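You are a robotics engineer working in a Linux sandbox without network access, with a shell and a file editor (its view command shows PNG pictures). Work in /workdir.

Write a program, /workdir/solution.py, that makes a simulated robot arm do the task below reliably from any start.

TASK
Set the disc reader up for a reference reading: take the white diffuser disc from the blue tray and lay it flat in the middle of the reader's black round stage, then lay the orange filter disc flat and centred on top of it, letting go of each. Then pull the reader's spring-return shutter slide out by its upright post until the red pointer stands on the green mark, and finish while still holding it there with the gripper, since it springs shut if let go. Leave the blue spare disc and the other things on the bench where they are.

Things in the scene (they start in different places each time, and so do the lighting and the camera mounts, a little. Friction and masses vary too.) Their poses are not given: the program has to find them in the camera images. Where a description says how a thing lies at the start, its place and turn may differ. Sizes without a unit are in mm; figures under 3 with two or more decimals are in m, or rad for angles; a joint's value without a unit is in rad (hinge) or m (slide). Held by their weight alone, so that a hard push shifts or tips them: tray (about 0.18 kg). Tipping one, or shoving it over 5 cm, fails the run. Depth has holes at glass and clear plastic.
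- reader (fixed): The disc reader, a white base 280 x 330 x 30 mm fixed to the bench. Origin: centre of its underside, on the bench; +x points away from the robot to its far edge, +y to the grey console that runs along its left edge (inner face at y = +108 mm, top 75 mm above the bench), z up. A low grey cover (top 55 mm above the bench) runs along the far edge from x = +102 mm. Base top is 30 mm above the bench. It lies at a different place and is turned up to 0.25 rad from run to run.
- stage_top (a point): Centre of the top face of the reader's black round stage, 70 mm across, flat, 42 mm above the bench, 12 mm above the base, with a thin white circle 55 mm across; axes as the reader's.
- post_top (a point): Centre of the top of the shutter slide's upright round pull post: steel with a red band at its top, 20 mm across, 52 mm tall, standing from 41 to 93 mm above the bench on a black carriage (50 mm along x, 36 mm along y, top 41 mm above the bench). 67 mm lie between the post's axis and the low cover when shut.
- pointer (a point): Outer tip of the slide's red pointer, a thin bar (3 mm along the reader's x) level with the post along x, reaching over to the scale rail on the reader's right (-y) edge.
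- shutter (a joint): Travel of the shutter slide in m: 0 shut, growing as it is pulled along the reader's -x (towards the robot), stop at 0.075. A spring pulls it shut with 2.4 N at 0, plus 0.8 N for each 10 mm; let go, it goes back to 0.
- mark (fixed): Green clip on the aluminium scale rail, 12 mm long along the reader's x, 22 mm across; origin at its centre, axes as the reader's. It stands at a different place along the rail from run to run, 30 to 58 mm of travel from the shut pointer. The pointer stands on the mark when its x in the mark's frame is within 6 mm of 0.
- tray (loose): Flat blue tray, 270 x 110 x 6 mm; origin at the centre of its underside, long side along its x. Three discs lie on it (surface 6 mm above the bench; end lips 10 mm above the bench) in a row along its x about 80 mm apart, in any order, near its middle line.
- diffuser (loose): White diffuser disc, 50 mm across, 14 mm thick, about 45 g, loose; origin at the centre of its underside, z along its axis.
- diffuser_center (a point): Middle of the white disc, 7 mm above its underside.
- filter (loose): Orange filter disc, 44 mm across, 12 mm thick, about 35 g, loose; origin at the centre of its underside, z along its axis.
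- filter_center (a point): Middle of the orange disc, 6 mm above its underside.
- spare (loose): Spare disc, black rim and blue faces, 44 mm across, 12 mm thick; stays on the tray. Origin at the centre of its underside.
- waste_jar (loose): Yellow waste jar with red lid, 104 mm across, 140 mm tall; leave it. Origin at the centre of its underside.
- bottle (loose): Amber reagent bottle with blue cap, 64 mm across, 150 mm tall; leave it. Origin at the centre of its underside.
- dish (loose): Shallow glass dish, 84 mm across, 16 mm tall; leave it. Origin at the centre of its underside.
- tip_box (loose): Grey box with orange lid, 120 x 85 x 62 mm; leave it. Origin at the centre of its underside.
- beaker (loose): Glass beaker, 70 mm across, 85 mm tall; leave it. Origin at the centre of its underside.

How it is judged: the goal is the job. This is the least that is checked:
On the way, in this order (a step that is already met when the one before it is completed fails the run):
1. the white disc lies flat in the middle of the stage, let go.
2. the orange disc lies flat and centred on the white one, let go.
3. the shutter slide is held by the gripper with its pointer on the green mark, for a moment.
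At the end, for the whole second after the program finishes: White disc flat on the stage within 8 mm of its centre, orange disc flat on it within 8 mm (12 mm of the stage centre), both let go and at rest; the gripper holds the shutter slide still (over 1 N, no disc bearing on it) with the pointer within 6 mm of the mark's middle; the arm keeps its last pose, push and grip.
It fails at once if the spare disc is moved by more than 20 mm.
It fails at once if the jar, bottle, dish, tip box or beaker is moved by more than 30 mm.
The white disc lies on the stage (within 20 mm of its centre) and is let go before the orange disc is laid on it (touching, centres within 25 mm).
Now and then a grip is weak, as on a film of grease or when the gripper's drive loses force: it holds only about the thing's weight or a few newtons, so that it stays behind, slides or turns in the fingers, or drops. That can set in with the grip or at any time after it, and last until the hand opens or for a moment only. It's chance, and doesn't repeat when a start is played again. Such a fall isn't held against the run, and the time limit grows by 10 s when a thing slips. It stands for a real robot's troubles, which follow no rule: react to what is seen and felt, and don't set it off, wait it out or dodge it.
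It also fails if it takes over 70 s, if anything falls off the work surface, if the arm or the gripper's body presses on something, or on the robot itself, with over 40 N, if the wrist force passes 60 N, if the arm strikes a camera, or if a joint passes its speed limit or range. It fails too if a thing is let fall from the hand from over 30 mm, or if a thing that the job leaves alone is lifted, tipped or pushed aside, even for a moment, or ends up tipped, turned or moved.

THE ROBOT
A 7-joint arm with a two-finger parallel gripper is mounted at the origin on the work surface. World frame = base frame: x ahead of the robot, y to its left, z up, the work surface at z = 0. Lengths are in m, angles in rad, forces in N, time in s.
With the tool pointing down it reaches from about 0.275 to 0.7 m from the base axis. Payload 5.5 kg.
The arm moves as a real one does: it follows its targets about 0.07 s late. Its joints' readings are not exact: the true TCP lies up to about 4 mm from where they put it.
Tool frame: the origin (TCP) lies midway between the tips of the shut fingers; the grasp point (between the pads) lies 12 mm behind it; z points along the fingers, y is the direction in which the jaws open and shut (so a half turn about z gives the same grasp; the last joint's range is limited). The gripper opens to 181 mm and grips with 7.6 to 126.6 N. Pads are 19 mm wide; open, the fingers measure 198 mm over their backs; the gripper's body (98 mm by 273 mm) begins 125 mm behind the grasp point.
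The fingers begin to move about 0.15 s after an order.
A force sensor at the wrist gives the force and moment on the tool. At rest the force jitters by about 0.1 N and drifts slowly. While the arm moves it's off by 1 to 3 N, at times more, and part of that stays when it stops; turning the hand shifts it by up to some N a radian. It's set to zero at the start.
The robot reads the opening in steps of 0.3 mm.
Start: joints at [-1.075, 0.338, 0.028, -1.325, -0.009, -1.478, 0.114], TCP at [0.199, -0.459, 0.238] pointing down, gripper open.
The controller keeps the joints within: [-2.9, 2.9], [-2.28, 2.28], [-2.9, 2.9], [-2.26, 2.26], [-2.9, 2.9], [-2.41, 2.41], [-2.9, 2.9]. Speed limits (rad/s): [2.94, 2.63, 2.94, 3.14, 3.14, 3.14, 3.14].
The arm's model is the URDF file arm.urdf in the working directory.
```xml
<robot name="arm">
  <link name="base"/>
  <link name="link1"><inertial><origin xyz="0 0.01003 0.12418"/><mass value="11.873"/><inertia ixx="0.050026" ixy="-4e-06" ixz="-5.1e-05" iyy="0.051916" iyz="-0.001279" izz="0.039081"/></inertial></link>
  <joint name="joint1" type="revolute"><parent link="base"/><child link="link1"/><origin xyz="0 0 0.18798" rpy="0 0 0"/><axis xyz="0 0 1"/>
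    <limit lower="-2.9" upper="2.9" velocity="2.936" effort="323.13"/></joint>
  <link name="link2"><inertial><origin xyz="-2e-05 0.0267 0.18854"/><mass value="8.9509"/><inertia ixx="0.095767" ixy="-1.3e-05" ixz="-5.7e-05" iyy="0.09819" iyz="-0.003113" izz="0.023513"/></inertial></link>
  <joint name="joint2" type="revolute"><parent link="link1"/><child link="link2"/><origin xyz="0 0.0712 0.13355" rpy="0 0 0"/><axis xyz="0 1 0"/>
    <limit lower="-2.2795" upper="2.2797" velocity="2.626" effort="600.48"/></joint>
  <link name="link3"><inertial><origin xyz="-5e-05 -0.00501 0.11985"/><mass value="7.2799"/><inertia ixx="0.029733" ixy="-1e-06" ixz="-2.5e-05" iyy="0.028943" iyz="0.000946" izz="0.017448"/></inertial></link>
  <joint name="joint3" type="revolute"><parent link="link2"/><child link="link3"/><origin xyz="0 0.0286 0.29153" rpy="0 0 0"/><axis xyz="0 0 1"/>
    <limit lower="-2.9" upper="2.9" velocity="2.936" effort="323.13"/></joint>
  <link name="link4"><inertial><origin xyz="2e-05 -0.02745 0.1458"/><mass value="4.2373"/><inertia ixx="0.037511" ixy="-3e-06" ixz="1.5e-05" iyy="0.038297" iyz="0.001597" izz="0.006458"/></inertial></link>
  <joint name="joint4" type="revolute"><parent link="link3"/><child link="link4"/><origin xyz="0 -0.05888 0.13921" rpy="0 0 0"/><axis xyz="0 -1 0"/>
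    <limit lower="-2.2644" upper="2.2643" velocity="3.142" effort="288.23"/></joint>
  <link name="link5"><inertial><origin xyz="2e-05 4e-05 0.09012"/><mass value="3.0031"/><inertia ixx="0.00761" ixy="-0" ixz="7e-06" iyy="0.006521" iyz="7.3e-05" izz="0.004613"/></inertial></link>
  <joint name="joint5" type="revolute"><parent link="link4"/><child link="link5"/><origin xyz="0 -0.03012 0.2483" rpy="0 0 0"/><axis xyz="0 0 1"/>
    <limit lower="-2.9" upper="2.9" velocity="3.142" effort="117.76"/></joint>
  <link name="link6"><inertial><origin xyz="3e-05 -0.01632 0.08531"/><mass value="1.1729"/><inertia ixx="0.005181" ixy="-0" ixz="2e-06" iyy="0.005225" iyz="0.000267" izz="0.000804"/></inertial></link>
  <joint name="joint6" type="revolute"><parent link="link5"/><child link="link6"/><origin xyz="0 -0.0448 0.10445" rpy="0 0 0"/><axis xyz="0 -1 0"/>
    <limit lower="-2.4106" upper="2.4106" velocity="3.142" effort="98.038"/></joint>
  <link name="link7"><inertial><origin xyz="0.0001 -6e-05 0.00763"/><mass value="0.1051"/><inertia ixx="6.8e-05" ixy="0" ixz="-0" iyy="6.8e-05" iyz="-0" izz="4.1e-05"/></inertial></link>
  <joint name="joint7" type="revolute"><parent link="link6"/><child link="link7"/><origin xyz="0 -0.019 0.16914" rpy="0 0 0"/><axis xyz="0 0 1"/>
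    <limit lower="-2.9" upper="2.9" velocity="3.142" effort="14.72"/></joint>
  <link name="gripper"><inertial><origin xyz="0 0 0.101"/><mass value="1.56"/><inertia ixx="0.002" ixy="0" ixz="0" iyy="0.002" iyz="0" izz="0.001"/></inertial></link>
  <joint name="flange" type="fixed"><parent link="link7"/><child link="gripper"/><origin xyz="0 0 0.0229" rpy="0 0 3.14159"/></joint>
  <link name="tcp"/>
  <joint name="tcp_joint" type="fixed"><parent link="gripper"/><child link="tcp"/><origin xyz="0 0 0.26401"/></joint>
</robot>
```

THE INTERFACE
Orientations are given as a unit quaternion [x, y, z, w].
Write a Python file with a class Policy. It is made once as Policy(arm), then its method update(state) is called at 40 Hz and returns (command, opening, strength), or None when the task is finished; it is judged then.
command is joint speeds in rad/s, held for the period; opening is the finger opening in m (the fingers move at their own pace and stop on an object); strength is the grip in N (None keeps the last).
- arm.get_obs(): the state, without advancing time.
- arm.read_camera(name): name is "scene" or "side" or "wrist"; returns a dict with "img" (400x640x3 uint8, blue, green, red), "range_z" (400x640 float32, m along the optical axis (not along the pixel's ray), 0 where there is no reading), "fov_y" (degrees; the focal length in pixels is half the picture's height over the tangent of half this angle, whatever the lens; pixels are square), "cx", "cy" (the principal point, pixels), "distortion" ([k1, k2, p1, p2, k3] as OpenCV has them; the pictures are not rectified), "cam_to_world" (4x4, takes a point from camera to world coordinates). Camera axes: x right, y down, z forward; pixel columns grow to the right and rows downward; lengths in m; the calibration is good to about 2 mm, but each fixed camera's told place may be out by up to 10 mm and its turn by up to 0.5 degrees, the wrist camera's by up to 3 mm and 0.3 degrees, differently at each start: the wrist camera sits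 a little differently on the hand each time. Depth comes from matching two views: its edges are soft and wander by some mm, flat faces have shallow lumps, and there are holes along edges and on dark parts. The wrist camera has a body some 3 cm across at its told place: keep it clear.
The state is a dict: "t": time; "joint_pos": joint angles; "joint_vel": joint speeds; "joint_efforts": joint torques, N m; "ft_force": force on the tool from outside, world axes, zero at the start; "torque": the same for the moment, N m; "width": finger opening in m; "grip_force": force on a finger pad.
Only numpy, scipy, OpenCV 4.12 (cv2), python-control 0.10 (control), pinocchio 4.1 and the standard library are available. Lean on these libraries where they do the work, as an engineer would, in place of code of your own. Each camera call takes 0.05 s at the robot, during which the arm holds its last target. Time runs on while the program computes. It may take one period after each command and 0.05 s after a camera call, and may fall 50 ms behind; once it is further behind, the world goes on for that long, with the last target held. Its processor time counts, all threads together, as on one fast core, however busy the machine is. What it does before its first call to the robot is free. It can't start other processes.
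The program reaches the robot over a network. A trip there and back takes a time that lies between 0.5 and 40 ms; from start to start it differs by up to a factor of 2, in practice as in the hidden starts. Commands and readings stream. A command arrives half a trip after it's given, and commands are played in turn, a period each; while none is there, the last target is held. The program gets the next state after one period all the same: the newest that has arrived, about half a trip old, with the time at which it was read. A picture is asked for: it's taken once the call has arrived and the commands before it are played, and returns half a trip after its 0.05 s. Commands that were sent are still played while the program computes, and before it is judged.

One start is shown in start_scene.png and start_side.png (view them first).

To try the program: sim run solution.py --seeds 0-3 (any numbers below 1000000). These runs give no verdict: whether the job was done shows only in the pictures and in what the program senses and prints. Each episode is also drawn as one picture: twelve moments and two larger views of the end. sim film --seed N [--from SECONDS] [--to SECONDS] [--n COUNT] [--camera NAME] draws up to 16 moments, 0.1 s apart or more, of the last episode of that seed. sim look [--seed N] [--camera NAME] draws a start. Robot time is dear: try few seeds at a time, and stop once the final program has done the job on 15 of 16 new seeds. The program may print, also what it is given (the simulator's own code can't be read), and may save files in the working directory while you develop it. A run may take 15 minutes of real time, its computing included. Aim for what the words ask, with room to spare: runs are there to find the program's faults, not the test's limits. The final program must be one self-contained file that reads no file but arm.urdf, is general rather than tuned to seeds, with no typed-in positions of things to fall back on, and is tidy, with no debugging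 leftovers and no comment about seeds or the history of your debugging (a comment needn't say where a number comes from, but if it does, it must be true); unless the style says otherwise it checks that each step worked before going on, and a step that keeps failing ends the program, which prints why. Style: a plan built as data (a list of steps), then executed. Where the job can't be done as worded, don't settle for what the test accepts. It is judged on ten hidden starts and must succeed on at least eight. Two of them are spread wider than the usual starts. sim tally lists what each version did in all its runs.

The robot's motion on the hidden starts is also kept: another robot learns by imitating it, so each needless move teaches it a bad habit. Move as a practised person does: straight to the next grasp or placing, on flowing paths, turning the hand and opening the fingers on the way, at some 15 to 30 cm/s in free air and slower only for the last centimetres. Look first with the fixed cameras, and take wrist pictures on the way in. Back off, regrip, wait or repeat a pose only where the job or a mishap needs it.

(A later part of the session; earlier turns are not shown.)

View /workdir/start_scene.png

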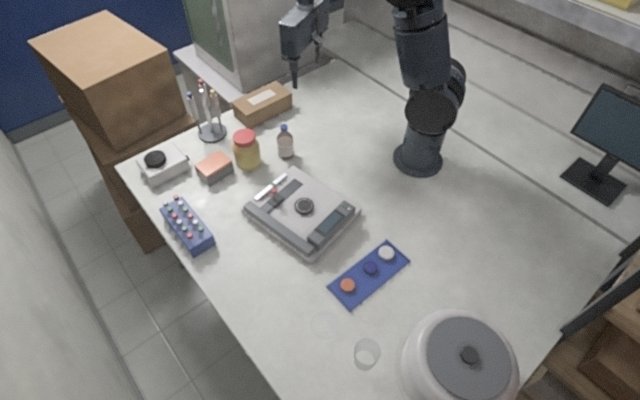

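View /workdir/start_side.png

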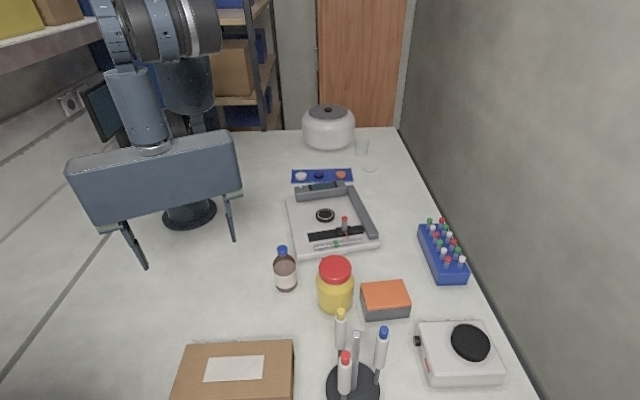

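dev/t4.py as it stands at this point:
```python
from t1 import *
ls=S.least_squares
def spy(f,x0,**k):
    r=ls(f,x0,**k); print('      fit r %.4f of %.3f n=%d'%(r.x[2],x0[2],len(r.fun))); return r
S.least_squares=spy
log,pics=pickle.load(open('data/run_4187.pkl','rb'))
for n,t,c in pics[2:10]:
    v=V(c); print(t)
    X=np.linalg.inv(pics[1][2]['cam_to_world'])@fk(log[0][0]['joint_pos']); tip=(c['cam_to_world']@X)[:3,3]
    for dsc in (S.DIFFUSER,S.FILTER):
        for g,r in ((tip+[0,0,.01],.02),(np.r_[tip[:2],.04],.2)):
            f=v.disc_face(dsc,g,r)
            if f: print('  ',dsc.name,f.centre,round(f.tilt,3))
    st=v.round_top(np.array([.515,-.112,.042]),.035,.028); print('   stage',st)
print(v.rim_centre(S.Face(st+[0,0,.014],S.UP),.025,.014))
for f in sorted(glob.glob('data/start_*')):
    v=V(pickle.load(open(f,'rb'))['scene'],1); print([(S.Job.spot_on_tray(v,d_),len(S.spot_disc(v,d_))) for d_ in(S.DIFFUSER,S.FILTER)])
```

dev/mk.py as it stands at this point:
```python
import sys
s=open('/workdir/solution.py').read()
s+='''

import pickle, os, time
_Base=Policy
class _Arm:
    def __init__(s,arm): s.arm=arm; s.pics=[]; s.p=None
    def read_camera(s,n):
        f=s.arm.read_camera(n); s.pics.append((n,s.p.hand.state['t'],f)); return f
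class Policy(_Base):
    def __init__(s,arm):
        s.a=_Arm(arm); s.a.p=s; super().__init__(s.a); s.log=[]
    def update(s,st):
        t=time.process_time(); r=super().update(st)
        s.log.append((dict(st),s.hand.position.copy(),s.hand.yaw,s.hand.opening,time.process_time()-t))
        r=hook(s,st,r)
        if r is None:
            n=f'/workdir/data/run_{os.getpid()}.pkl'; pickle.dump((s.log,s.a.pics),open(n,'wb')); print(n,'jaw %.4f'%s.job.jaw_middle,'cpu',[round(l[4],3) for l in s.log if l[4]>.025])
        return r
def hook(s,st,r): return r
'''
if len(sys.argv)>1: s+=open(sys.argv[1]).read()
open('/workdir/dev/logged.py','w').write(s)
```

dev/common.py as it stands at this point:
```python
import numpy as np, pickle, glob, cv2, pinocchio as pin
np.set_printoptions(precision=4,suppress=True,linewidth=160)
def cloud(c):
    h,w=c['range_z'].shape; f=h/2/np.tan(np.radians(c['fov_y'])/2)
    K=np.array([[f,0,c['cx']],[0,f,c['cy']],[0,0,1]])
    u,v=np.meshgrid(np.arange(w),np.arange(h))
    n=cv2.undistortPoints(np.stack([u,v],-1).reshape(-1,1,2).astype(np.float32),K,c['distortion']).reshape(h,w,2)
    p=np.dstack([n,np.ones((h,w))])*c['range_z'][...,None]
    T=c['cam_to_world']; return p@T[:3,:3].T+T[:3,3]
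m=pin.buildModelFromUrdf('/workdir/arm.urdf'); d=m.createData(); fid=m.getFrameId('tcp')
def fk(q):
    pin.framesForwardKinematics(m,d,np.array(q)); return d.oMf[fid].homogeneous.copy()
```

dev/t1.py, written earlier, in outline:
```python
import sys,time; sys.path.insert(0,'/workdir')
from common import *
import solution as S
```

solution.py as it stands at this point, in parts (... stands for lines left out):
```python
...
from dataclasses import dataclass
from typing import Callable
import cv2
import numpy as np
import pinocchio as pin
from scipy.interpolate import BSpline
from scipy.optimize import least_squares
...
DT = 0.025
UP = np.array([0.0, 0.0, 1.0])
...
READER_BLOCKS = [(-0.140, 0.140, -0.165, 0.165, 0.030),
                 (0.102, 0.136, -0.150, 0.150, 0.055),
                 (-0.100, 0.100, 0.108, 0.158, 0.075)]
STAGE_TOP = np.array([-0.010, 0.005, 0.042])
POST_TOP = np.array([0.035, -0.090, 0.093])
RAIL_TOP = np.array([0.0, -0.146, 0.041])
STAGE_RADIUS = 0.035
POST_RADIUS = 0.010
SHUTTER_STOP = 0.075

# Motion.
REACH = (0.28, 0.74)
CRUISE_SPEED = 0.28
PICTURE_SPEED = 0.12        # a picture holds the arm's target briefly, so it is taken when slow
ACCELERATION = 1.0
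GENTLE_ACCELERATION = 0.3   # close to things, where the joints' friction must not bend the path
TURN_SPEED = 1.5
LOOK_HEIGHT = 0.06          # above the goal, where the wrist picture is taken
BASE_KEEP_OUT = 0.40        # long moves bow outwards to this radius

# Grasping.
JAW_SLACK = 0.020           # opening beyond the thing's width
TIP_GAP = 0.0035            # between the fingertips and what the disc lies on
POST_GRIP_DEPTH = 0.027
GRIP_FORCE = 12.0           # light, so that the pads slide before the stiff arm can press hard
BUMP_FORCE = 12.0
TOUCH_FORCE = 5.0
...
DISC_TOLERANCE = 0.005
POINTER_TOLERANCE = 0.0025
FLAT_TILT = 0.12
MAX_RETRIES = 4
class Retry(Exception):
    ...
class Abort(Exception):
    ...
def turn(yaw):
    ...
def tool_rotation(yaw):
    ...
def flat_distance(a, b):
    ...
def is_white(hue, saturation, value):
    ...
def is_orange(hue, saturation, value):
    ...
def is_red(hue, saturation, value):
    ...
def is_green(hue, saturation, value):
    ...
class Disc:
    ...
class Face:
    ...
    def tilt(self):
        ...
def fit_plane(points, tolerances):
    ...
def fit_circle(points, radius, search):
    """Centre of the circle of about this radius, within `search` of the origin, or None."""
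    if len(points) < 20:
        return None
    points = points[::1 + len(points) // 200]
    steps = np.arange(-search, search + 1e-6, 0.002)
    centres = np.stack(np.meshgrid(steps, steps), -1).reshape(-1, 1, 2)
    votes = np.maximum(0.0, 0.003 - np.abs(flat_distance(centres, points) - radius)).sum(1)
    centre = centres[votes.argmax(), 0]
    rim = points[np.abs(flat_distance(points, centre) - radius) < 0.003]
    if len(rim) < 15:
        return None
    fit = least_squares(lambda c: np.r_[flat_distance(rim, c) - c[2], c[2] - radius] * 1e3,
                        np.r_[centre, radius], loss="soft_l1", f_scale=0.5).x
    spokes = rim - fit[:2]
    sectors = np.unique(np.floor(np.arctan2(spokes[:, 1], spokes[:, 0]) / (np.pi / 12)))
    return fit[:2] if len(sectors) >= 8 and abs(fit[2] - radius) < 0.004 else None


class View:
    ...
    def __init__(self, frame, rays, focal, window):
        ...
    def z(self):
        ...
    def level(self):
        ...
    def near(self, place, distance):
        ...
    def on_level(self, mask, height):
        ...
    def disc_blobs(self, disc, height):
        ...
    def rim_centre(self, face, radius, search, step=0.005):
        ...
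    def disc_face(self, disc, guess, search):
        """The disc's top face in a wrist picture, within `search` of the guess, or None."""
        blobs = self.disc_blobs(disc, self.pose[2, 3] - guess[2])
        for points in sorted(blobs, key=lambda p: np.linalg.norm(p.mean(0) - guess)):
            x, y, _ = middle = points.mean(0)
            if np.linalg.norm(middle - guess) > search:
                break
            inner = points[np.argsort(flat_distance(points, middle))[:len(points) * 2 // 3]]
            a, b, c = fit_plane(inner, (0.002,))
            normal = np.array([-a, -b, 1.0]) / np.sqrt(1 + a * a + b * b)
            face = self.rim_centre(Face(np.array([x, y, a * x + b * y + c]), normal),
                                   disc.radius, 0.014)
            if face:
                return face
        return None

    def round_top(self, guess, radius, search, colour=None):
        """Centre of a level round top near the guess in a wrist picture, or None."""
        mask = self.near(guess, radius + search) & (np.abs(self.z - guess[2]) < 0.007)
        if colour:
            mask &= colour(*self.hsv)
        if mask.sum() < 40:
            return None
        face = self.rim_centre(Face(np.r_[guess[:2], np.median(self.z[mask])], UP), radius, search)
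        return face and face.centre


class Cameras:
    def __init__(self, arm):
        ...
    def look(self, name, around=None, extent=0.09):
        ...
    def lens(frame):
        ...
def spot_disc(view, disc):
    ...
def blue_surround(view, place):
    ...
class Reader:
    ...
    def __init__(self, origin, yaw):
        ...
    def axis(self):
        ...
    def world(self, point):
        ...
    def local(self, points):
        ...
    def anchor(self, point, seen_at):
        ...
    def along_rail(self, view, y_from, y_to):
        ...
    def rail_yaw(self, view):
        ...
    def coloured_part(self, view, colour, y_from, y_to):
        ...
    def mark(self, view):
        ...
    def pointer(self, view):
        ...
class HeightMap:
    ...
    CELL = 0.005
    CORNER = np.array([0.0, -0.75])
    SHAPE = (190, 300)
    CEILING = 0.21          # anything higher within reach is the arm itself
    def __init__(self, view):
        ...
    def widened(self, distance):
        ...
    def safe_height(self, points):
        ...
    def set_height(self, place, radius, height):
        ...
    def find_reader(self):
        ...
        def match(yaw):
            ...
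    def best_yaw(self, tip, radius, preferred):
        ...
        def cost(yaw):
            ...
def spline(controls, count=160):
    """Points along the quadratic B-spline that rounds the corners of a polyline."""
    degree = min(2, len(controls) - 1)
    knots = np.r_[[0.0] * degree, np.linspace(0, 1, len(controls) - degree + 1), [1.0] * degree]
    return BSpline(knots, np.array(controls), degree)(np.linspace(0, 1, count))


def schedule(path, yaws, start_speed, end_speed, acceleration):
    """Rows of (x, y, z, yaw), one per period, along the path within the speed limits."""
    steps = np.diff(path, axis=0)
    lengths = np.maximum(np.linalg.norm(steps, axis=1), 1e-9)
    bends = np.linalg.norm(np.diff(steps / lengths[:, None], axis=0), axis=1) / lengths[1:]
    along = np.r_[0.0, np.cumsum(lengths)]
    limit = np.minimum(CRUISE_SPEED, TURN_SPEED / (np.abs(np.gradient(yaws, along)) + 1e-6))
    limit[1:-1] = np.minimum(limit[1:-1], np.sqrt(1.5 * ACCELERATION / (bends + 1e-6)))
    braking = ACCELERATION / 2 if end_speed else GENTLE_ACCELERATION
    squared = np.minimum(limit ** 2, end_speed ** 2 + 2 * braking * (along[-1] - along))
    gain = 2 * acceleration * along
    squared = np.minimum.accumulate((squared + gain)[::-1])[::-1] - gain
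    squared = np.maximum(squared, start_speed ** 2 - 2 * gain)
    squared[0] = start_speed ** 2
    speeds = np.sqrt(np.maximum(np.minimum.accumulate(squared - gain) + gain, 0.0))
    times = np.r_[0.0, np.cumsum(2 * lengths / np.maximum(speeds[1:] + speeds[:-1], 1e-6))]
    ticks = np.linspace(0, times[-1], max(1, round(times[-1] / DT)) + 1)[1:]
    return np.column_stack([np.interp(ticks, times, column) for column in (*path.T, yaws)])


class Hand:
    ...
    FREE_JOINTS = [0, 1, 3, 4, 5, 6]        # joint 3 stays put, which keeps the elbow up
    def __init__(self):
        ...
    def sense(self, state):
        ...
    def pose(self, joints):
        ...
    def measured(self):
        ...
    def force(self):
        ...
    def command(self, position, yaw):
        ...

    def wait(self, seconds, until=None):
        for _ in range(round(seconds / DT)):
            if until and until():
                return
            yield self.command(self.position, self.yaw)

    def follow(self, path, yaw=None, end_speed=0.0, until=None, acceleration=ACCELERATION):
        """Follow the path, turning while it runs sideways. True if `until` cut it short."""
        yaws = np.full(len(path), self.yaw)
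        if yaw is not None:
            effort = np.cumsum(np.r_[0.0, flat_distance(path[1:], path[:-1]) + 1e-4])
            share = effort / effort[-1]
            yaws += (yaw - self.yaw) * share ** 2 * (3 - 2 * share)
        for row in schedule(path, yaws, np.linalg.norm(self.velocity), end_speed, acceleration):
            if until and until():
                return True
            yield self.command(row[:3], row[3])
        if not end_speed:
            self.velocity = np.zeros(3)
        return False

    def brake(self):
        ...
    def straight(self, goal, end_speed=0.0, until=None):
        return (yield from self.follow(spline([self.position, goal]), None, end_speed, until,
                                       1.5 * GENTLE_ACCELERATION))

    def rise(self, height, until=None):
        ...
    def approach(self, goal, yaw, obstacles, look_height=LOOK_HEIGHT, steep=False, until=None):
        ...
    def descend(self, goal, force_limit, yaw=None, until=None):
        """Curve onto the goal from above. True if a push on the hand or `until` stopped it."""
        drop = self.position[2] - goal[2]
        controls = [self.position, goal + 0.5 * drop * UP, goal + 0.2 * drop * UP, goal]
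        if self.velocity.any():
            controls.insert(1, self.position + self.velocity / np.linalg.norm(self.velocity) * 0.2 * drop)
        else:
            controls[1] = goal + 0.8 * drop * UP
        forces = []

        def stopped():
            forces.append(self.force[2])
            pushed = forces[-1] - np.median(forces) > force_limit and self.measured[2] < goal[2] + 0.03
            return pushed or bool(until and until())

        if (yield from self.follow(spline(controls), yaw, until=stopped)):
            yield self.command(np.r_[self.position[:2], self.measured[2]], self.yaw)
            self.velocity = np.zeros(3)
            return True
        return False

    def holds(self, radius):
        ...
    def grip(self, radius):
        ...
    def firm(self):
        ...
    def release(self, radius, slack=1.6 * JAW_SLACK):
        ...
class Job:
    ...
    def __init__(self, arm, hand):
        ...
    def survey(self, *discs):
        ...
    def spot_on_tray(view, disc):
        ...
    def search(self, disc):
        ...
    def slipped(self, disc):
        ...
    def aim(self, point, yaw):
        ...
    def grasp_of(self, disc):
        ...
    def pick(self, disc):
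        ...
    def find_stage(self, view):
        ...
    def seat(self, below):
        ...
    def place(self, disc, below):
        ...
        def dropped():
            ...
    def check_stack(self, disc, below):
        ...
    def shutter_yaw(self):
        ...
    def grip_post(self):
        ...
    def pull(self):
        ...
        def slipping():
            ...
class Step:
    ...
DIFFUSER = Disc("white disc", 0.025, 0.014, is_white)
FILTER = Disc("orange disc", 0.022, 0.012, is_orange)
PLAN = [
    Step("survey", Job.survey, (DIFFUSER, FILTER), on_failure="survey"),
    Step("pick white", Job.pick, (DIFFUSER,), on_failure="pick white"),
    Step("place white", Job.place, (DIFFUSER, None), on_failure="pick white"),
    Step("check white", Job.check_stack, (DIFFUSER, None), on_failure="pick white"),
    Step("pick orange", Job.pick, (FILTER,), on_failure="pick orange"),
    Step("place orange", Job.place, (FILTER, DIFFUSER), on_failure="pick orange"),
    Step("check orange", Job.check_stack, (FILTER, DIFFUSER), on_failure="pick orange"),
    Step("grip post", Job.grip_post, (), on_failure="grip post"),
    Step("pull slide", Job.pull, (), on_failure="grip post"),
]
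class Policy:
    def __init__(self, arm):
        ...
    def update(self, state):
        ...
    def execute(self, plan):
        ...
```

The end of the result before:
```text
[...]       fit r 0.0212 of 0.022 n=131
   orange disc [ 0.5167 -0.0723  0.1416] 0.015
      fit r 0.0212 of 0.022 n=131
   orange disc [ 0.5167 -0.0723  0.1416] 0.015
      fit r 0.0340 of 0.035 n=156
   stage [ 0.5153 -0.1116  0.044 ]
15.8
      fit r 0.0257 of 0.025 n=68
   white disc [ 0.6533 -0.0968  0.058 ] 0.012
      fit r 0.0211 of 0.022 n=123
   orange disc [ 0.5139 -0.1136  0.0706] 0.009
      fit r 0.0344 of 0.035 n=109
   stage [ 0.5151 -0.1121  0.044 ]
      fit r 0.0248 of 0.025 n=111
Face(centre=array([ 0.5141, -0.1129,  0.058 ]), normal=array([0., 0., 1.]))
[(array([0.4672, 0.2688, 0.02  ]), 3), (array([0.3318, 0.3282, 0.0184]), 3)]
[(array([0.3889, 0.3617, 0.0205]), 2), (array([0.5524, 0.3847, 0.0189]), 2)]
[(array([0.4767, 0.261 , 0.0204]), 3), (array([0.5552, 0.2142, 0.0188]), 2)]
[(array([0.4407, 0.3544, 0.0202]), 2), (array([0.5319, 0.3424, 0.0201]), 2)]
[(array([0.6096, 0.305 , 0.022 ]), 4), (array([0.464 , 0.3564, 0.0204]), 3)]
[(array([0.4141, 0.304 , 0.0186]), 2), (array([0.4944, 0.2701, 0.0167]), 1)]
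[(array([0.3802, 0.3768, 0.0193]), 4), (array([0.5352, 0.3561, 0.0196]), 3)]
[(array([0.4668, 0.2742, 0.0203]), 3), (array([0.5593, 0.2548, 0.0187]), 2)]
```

```bash
cd /workdir; python - <<'E'
s=open('solution.py').read()
def rep(a,b):
    global s
    assert s.count(a)==1,(s.count(a),a)
    s=s.replace(a,b)
rep("abs(fit[2] - radius) < 0.004","abs(fit[2] - radius) < 0.0025")
rep('''            if face:
                return face
        return None
''','''            if face and self.ends_at_rim(face, disc):
                return face
        return None

    def ends_at_rim(self, face, disc):
        """False if the surface runs on beyond the rim, as a part of something larger does."""
        offsets = self.points[self.near(face.centre, disc.radius + 0.012) & disc.colour(*self.hsv)]
        offsets = offsets - face.centre
        distances = np.linalg.norm(offsets[np.abs(offsets @ face.normal) < 0.002], axis=1)
        return np.sum(distances > disc.radius + 0.004) < 0.08 * len(distances)
''')
open('solution.py','w').write(s)
E
python dev/t4.py | grep -c "white disc"; python dev/t4.py | grep "0.65"; rm data/run_*; python dev/mk.py; sim run dev/logged.py --seeds 0-3
```

```text
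8
   white disc [ 0.6533 -0.0968  0.058 ] 0.012
seed 0: ran (17.97 s, 0.07 s of it while the program computed)
  peaks (forces smoothed over 0.04 s; joint_speed as a share of its limit): {'wrist_N': 24.32, 'joint_speed': 0.33}
  printed:
    white disc: 1.9 mm off centre, tilt 0.011 rad
    orange disc: 1.5 mm off centre, tilt 0.014 rad
    pointer: +1.2 mm from the mark
    Done after 16.7 s.
    /workdir/data/run_6313.pkl jaw 0.0020 cpu [0.418, 0.035, 0.056, 0.035, 0.028, 0.045, 0.063, 0.027]
seed 1: ran (17.72 s, 0.07 s of it while the program computed)
  peaks (forces smoothed over 0.04 s; joint_speed as a share of its limit): {'wrist_N': 25.23, 'joint_speed': 0.38}
  printed:
    white disc: 2.2 mm off centre, tilt 0.003 rad
    orange disc: 1.4 mm off centre, tilt 0.006 rad
    pointer: +1.0 mm from the mark
    Done after 16.4 s.
    /workdir/data/run_6314.pkl jaw -0.0005 cpu [0.415, 0.039, 0.032, 0.04, 0.031, 0.036]
seed 2: ran (17.18 s, 0.07 s of it while the program computed)
  peaks (forces smoothed over 0.04 s; joint_speed as a share of its limit): {'wrist_N': 22.61, 'joint_speed': 0.23}
  printed:
    white disc: 0.0 mm off centre, tilt 0.008 rad
    orange disc: 0.9 mm off centre, tilt 0.006 rad
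    pointer: +0.0 mm from the mark
    Done after 15.9 s.
    /workdir/data/run_6316.pkl jaw 0.0020 cpu [0.538, 0.034, 0.03, 0.061, 0.038, 0.038, 0.028]
seed 3: ran (19.85 s, 0.13 s of it while the program computed)
  peaks (forces smoothed over 0.04 s; joint_speed as a share of its limit): {'wrist_N': 25.57, 'joint_speed': 0.25}
  printed:
    white disc: 1.5 mm off centre, tilt 0.008 rad
    orange disc: 1.5 mm off centre, tilt 0.005 rad
    pointer: +0.8 mm from the mark
    Done after 18.5 s.
    /workdir/data/run_6317.pkl jaw 0.0016 cpu [0.547, 0.025, 0.041, 0.045, 0.029, 0.044, 0.044, 0.028]
seed 0 drawn, picture: /workdir/pics/film_16_0.png
seed 1 drawn, picture: /workdir/pics/film_16_1.png
seed 2 drawn, picture: /workdir/pics/film_16_2.png
seed 3 drawn, picture: /workdir/pics/film_16_3.png
4 run
```

View /workdir/pics/film_16_1.png

```bash
cd /workdir; cat > dev/traj.py <<'E'
from common import *
import sys
rows=[]
for f in sys.argv[1:]:
    log,pics=pickle.load(open(f,'rb'))
    t=np.array([l[0]['t'] for l in log]); P=np.array([fk(l[0]['joint_pos'])[:3,3] for l in log]); F=np.array([l[0]['ft_force'] for l in log]); Y=np.array([l[2] for l in log]); W=np.array([l[0]['width'] for l in log]); G=np.array([l[0]['grip_force'] for l in log])
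    k=np.r_[True,np.diff(t)>1e-4]; v=np.linalg.norm(np.gradient(P[k],t[k],axis=0),axis=1)
    im=np.full((300,1900,3),255,np.uint8)
    def pl(x,y,c): cv2.polylines(im,[np.c_[x,y].astype(np.int32)],False,c,1,cv2.LINE_AA)
    pl((P[:,1]+.5)*650,290-P[:,2]*650,(0,0,0)); pl((P[:,1]+.5)*650,(P[:,0]-.18)*400,(200,0,0))
    s=1250/t[-1]
    for g in (0,.1,.2,.3): pl(np.array([640,1890]),np.array([290-g*800]*2),(220,220,220))
    pl(640+t[k]*s,290-v*800,(0,0,200)); pl(640+t*s,290-np.linalg.norm(F,axis=1)*8,(0,150,0)); pl(640+t*s,60-Y*30-50,(200,0,200)); pl(640+t*s,290-W*800,(200,120,0));pl(640+t*s,290-G*8,(0,170,220))
    rows.append(im)
cv2.imwrite('dev/b.png',np.vstack(rows))
E
python dev/traj.py data/run_*
```

View /workdir/dev/b.png

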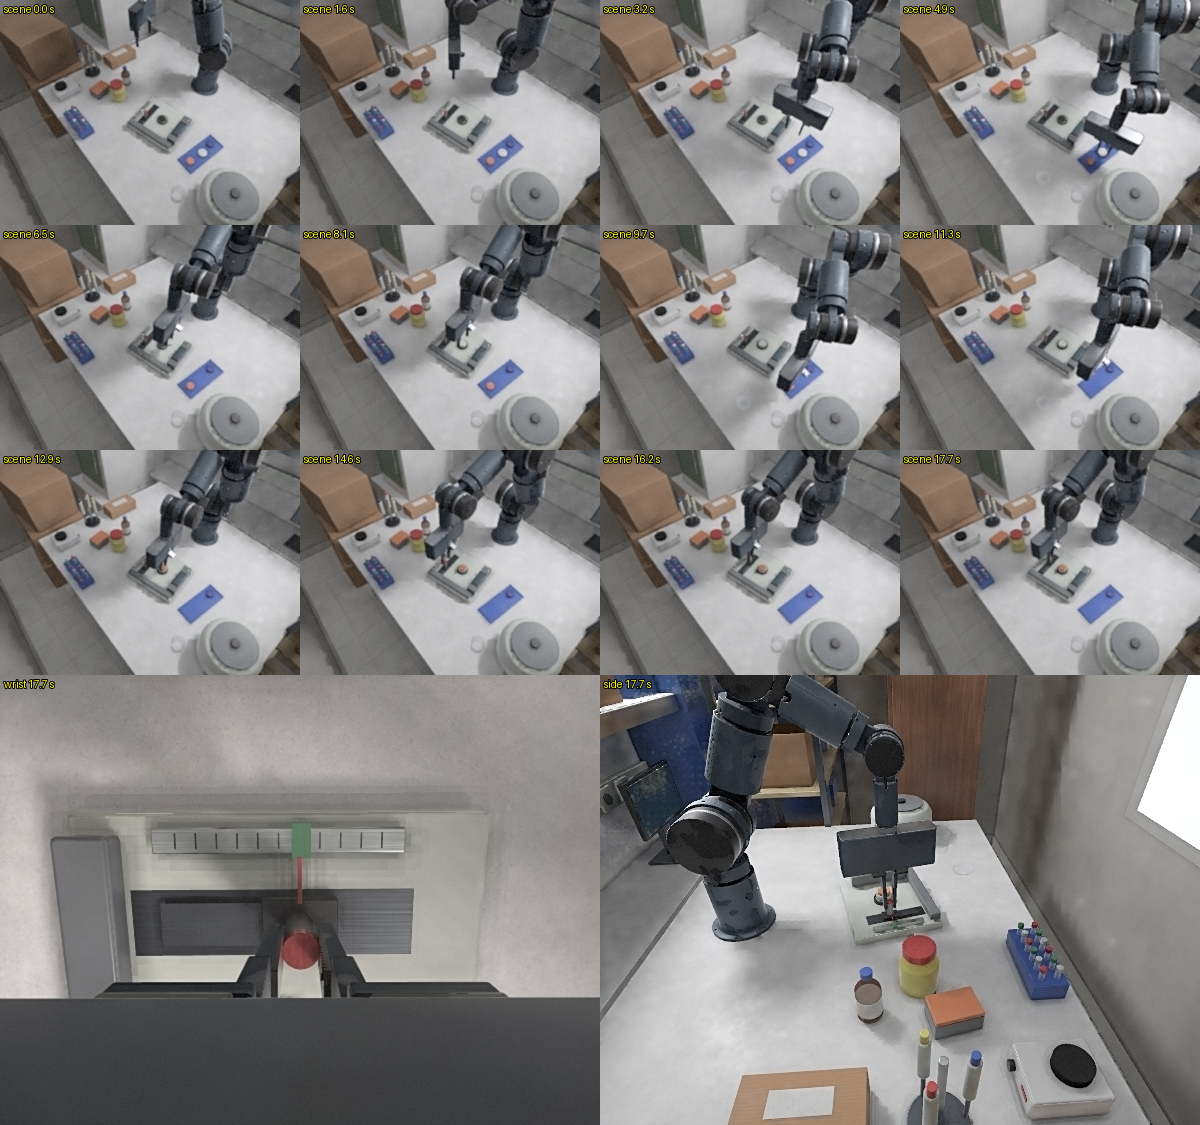

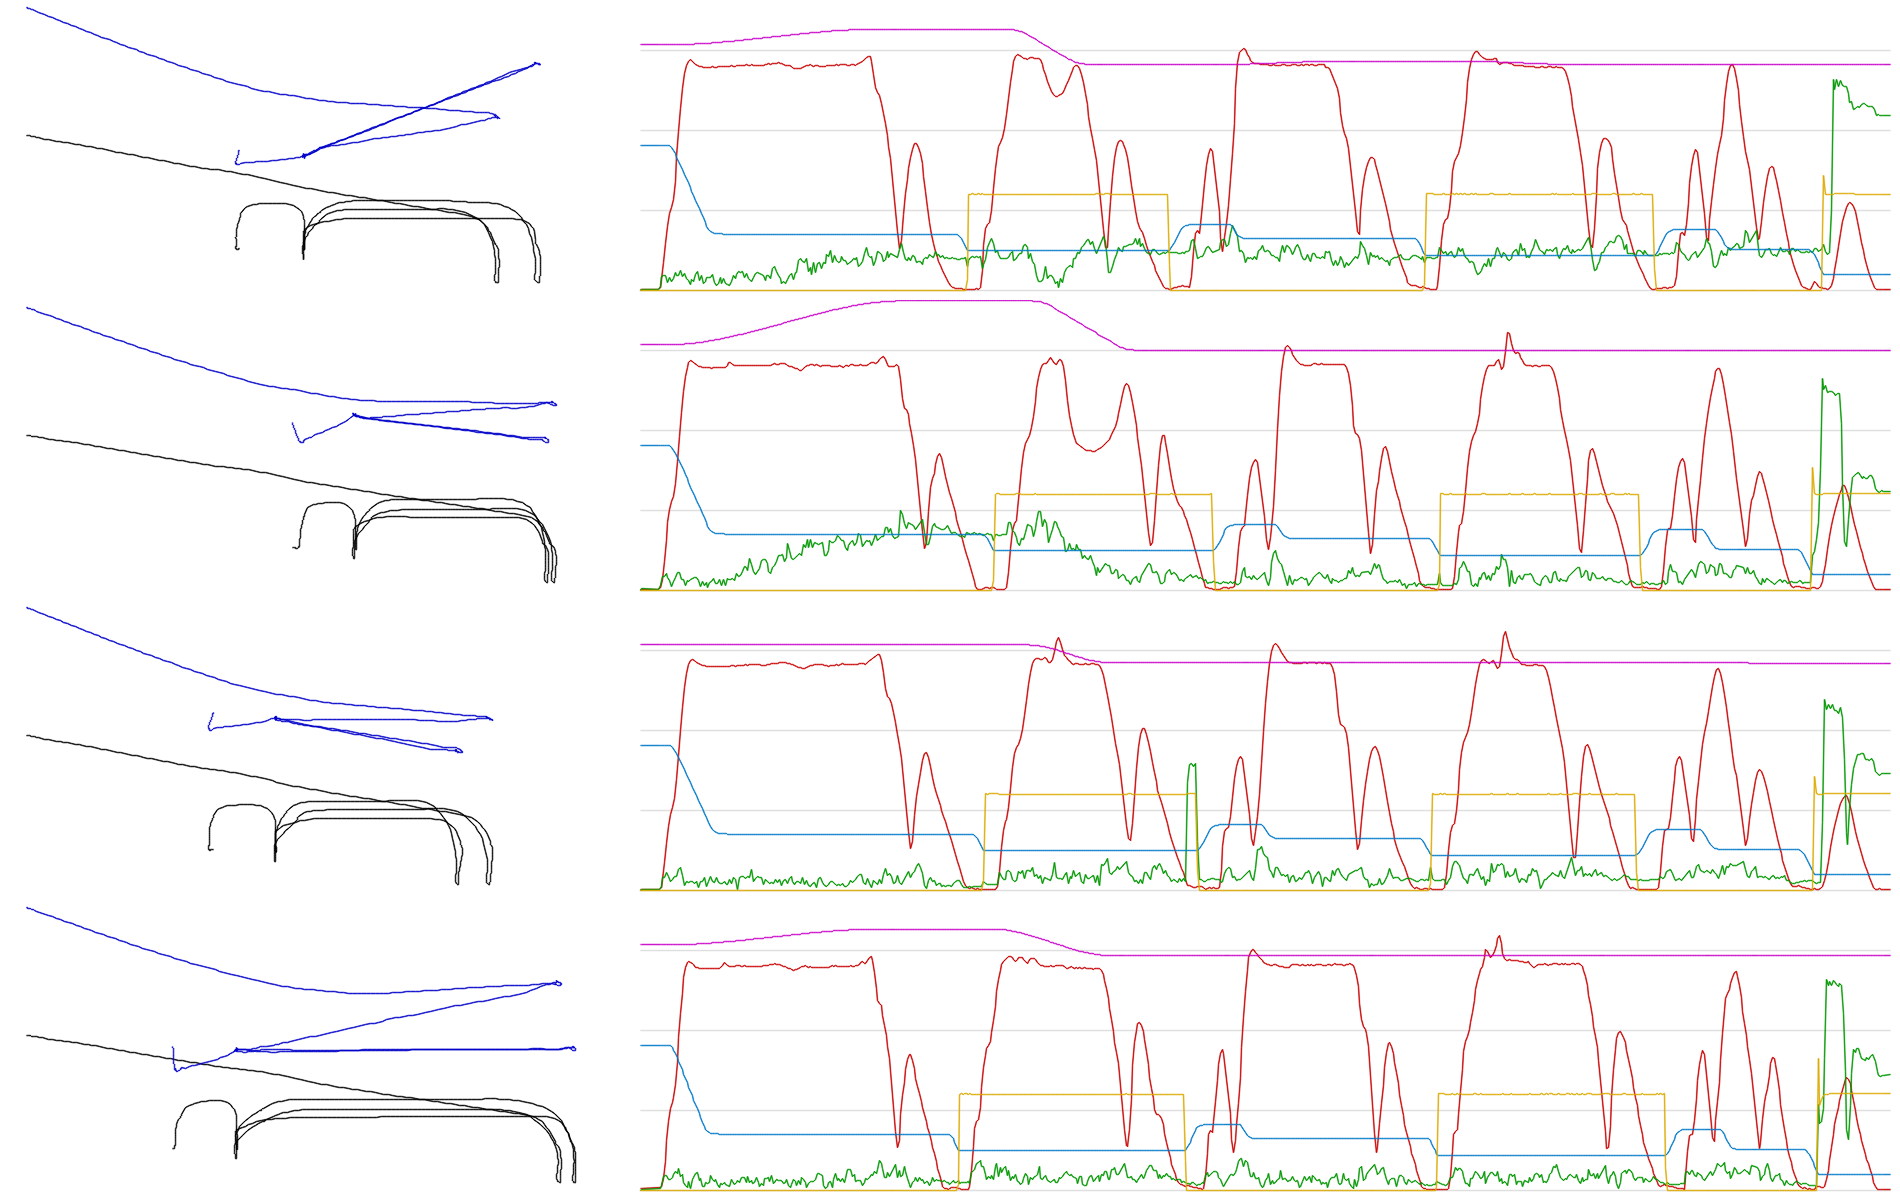

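```bash
cd /workdir; python - <<'E'
s=open('solution.py').read()
def rep(a,b):
    global s
    assert s.count(a)==1,(s.count(a),a)
    s=s.replace(a,b)
def between(a,b,new):
    global s
    i=s.index(a); j=s.index(b,i); s=s[:i]+new+s[j:]
rep("self.ends_at_rim(face, disc)","self.is_filled(face, disc.radius)")
between("    def ends_at_rim","    def round_top",'''    def is_filled(self, face, radius):
        """False if the camera sees through part of the face, which then is no disc."""
        rays = self.rays[::2, ::2] @ self.pose[:3, :3].T
        centre = face.centre - self.pose[:3, 3]
        depth = centre @ face.normal / (rays @ face.normal)
        inside = np.linalg.norm(rays * depth[..., None] - centre, axis=2) < radius - 0.003
        return np.mean(self.depth[::2, ::2][inside] > depth[inside] + 0.005) < 0.02

''')
rep("TURN_SPEED = 1.5","TURN_SPEED = 1.9")
rep("end_speed, acceleration):\n    \"\"\"Rows","end_speed, top_speed, acceleration):\n    \"\"\"Rows")
rep("np.minimum(CRUISE_SPEED, TURN","np.minimum(top_speed, TURN")
rep("until=None, acceleration=ACCELERATION):","until=None, top_speed=CRUISE_SPEED,\n               acceleration=ACCELERATION):")
rep("        for row in schedule(path, yaws, np.linalg.norm(self.velocity), end_speed, acceleration):","        speed = np.linalg.norm(self.velocity)\n        for row in schedule(path, yaws, speed, end_speed, top_speed, acceleration):")
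rep("1.5 * GENTLE_ACCELERATION))","CLOSE_SPEED, 1.5 * GENTLE_ACCELERATION))")
rep("yaw, until=stopped)","yaw, until=stopped, top_speed=CLOSE_SPEED)")
rep("PICTURE_SPEED = 0.12","CLOSE_SPEED = 0.14          # over the last and first few centimetres\nPICTURE_SPEED = 0.12")
open('solution.py','w').write(s)
E
python - <<'E'
import sys; sys.path.insert(0,'dev')
from t1 import *
for f in sorted(glob.glob('data/run_*')):
    log,pics=pickle.load(open(f,'rb'))
    for n,t,c in pics[1:]:
        v=V(c); seen=[]
        for dsc in (S.DIFFUSER,S.FILTER):
            for z in (.02,.06,.12):
              for b in v.disc_blobs(dsc,v.pose[2,3]-z):
                fc=v.disc_face(dsc,b.mean(0),.01)
                if fc and not any(np.linalg.norm(fc.centre-p)<.005 for _,p in seen): seen.append((dsc.name[0],fc.centre.round(3)))
        print(round(t,1),*[f'{a}{b}' for a,b in seen],end=' | ')
    print('\n')
E
mkdir -p data/old; mv data/run_* data/old; python dev/mk.py; sim run dev/logged.py --seeds 10-21 | grep -v drawn
```

```text
0.0 o[ 0.424 -0.447  0.099] | 3.3 w[0.475 0.265 0.021] | 6.1 w[ 0.545 -0.     0.125] | 7.6 w[ 0.568 -0.033  0.057] | 9.4 o[0.339 0.328 0.019] | 12.6 w[ 0.569 -0.033  0.057] o[ 0.543 -0.     0.134] | 14.1 o[ 0.57  -0.033  0.069] | 14.8 | 16.6 | 

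0.0 | 3.6 w[0.438 0.353 0.021] w[0.489 0.185 0.078] o[0.526 0.341 0.02 ] | 6.6 w[0.475 0.081 0.126] | 8.1 w[0.469 0.046 0.058] | 9.5 w[0.362 0.344 0.019] o[0.528 0.342 0.019] | 12.2 w[0.47  0.047 0.058] o[0.48  0.077 0.139] | 13.7 o[0.47  0.048 0.07 ] | 14.4 | 16.3 | 

0.0 o[ 0.441 -0.432  0.091] | 3.3 w[0.478 0.252 0.018] o[0.556 0.203 0.016] | 6.1 w[ 0.478 -0.034  0.128] | 7.7 w[ 0.475 -0.076  0.055] | 9.0 o[0.558 0.205 0.016] | 11.7 w[ 0.475 -0.076  0.054] o[ 0.485 -0.051  0.137] | 13.2 o[ 0.476 -0.076  0.067] | 13.9 | 15.8 | 

0.0 | 3.7 w[0.386 0.361 0.022] o[0.549 0.384 0.021] | 7.1 w[ 0.542 -0.083  0.122] | 8.7 w[ 0.554 -0.137  0.058] | 10.8 o[0.55  0.385 0.02 ] | 14.2 w[ 0.555 -0.136  0.058] o[ 0.552 -0.088  0.138] | 15.8 o[ 0.556 -0.137  0.07 ] | 16.5 | 18.4 | 

seed 10: ran (19.07 s, 0.07 s of it while the program computed)
  peaks (forces smoothed over 0.04 s; joint_speed as a share of its limit): {'wrist_N': 23.34, 'joint_speed': 0.28}
  printed:
    white disc: 1.2 mm off centre, tilt 0.010 rad
    orange disc: 1.3 mm off centre, tilt 0.006 rad
    pointer: +0.4 mm from the mark
    Done after 17.8 s.
    /workdir/data/run_10768.pkl jaw -0.0004 cpu [0.449, 0.026, 0.056, 0.061, 0.031, 0.033, 0.054, 0.031]
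seed 11: ran (19.0 s, 0.11 s of it while the program computed)
  peaks (forces smoothed over 0.04 s; joint_speed as a share of its limit): {'wrist_N': 22.3, 'joint_speed': 0.31}
  printed:
    white disc: 0.9 mm off centre, tilt 0.003 rad
    orange disc: 0.6 mm off centre, tilt 0.006 rad
    pointer: -0.8 mm from the mark
    Done after 17.7 s.
    /workdir/data/run_10772.pkl jaw 0.0026 cpu [0.475, 0.029, 0.03, 0.035, 0.031, 0.036, 0.043]
seed 12: ran (18.16 s, 0.11 s of it while the program computed)
  peaks (forces smoothed over 0.04 s; joint_speed as a share of its limit): {'wrist_N': 24.1, 'joint_speed': 0.29}
  printed:
    white disc: 1.3 mm off centre, tilt 0.008 rad
    orange disc: 0.4 mm off centre, tilt 0.011 rad
    pointer: +0.4 mm from the mark
    Done after 16.8 s.
    /workdir/data/run_10770.pkl jaw 0.0011 cpu [0.447, 0.043, 0.054, 0.029, 0.049, 0.051, 0.025]
seed 13: ran (19.1 s, 0.07 s of it while the program computed)
  peaks (forces smoothed over 0.04 s; joint_speed as a share of its limit): {'wrist_N': 25.44, 'joint_speed': 0.26}
  printed:
    white disc: 1.5 mm off centre, tilt 0.003 rad
    orange disc: 1.5 mm off centre, tilt 0.005 rad
    pointer: -0.6 mm from the mark
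    Done after 17.8 s.
    /workdir/data/run_10771.pkl jaw 0.0033 cpu [0.47, 0.03, 0.033, 0.046, 0.037, 0.029, 0.041, 0.037]
seed 14: ran (18.62 s, 0.07 s of it while the program computed)
  peaks (forces smoothed over 0.04 s; joint_speed as a share of its limit): {'wrist_N': 24.6, 'joint_speed': 0.33}
  printed:
    white disc: 1.9 mm off centre, tilt 0.004 rad
    orange disc: 1.1 mm off centre, tilt 0.008 rad
    pointer: -0.3 mm from the mark
    Done after 17.3 s.
    /workdir/data/run_12785.pkl jaw 0.0019 cpu [0.411, 0.026, 0.03, 0.067, 0.041, 0.027, 0.063, 0.028, 0.033]
seed 15: ran (18.12 s)
  peaks (forces smoothed over 0.04 s; joint_speed as a share of its limit): {'wrist_N': 25.22, 'joint_speed': 0.29}
  printed:
    white disc: 0.3 mm off centre, tilt 0.011 rad
    orange disc: 0.9 mm off centre, tilt 0.009 rad
    pointer: +1.5 mm from the mark
    Done after 16.8 s.
    /workdir/data/run_12864.pkl jaw -0.0013 cpu [0.359, 0.026, 0.038, 0.066, 0.03, 0.041, 0.042]
seed 16: ran (18.12 s, 0.07 s of it while the program computed)
  peaks (forces smoothed over 0.04 s; joint_speed as a share of its limit): {'wrist_N': 23.75, 'joint_speed': 0.23}
  printed:
    white disc: 0.9 mm off centre, tilt 0.003 rad
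    orange disc: 0.5 mm off centre, tilt 0.010 rad
    pointer: -0.1 mm from the mark
    Done after 16.8 s.
    /workdir/data/run_12894.pkl jaw 0.0011 cpu [0.402, 0.032, 0.057, 0.042, 0.025, 0.042, 0.043, 0.025]
seed 17: ran (18.66 s, 0.1 s of it while the program computed)
  peaks (forces smoothed over 0.04 s; joint_speed as a share of its limit): {'wrist_N': 23.32, 'joint_speed': 0.35}
  printed:
    white disc: 0.3 mm off centre, tilt 0.004 rad
    orange disc: 0.4 mm off centre, tilt 0.002 rad
    pointer: +0.3 mm from the mark
    Done after 17.4 s.
    /workdir/data/run_13186.pkl jaw 0.0013 cpu [0.428, 0.044, 0.056, 0.039, 0.031, 0.057, 0.049, 0.025]
seed 18: ran (19.26 s, 0.13 s of it while the program computed)
  peaks (forces smoothed over 0.04 s; joint_speed as a share of its limit): {'wrist_N': 23.3, 'joint_speed': 0.23}
  printed:
    0.0 s, survey: the orange disc is not to be seen on the tray
    0.4 s, survey: the orange disc is not to be seen on the tray
    0.6 s, survey: the orange disc is not to be seen on the tray
    white disc: 1.3 mm off centre, tilt 0.009 rad
    orange disc: 1.2 mm off centre, tilt 0.004 rad
    pointer: +0.3 mm from the mark
    Done after 17.9 s.
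    /workdir/data/run_14769.pkl jaw 0.0019 cpu [0.559, 0.361, 0.451, 0.504, 0.042, 0.063, 0.083, 0.047, 0.059, 0.067, 0.048, 0.044]
seed 19: ran (19.61 s, 0.08 s of it while the program computed)
  peaks (forces smoothed over 0.04 s; joint_speed as a share of its limit): {'wrist_N': 21.88, 'joint_speed': 0.24}
  printed:
    white disc: 0.5 mm off centre, tilt 0.007 rad
    orange disc: 1.5 mm off centre, tilt 0.001 rad
    pointer: +0.7 mm from the mark
    Done after 18.3 s.
    /workdir/data/run_14913.pkl jaw 0.0000 cpu [0.416, 0.057, 0.055, 0.068, 0.042, 0.061, 0.069, 0.045, 0.036]
seed 20: ran (16.74 s, 0.07 s of it while the program computed)
  peaks (forces smoothed over 0.04 s; joint_speed as a share of its limit): {'wrist_N': 22.06, 'joint_speed': 0.23}
  printed:
    white disc: 1.2 mm off centre, tilt 0.006 rad
    orange disc: 1.0 mm off centre, tilt 0.009 rad
    pointer: +0.3 mm from the mark
    Done after 15.4 s.
    /workdir/data/run_15368.pkl jaw 0.0014 cpu [0.642, 0.045, 0.05, 0.066, 0.043, 0.049, 0.066, 0.054, 0.039]
seed 21: ran (19.32 s)
  peaks (forces smoothed over 0.04 s; joint_speed as a share of its limit): {'wrist_N': 22.8, 'joint_speed': 0.31}
  printed:
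    white disc: 0.1 mm off centre, tilt 0.004 rad
    orange disc: 0.2 mm off centre, tilt 0.003 rad
    pointer: -0.2 mm from the mark
    Done after 18.0 s.
    /workdir/data/run_15414.pkl jaw 0.0019 cpu [0.553, 0.049, 0.063, 0.064, 0.047, 0.049, 0.063, 0.054, 0.033]
12 run
```

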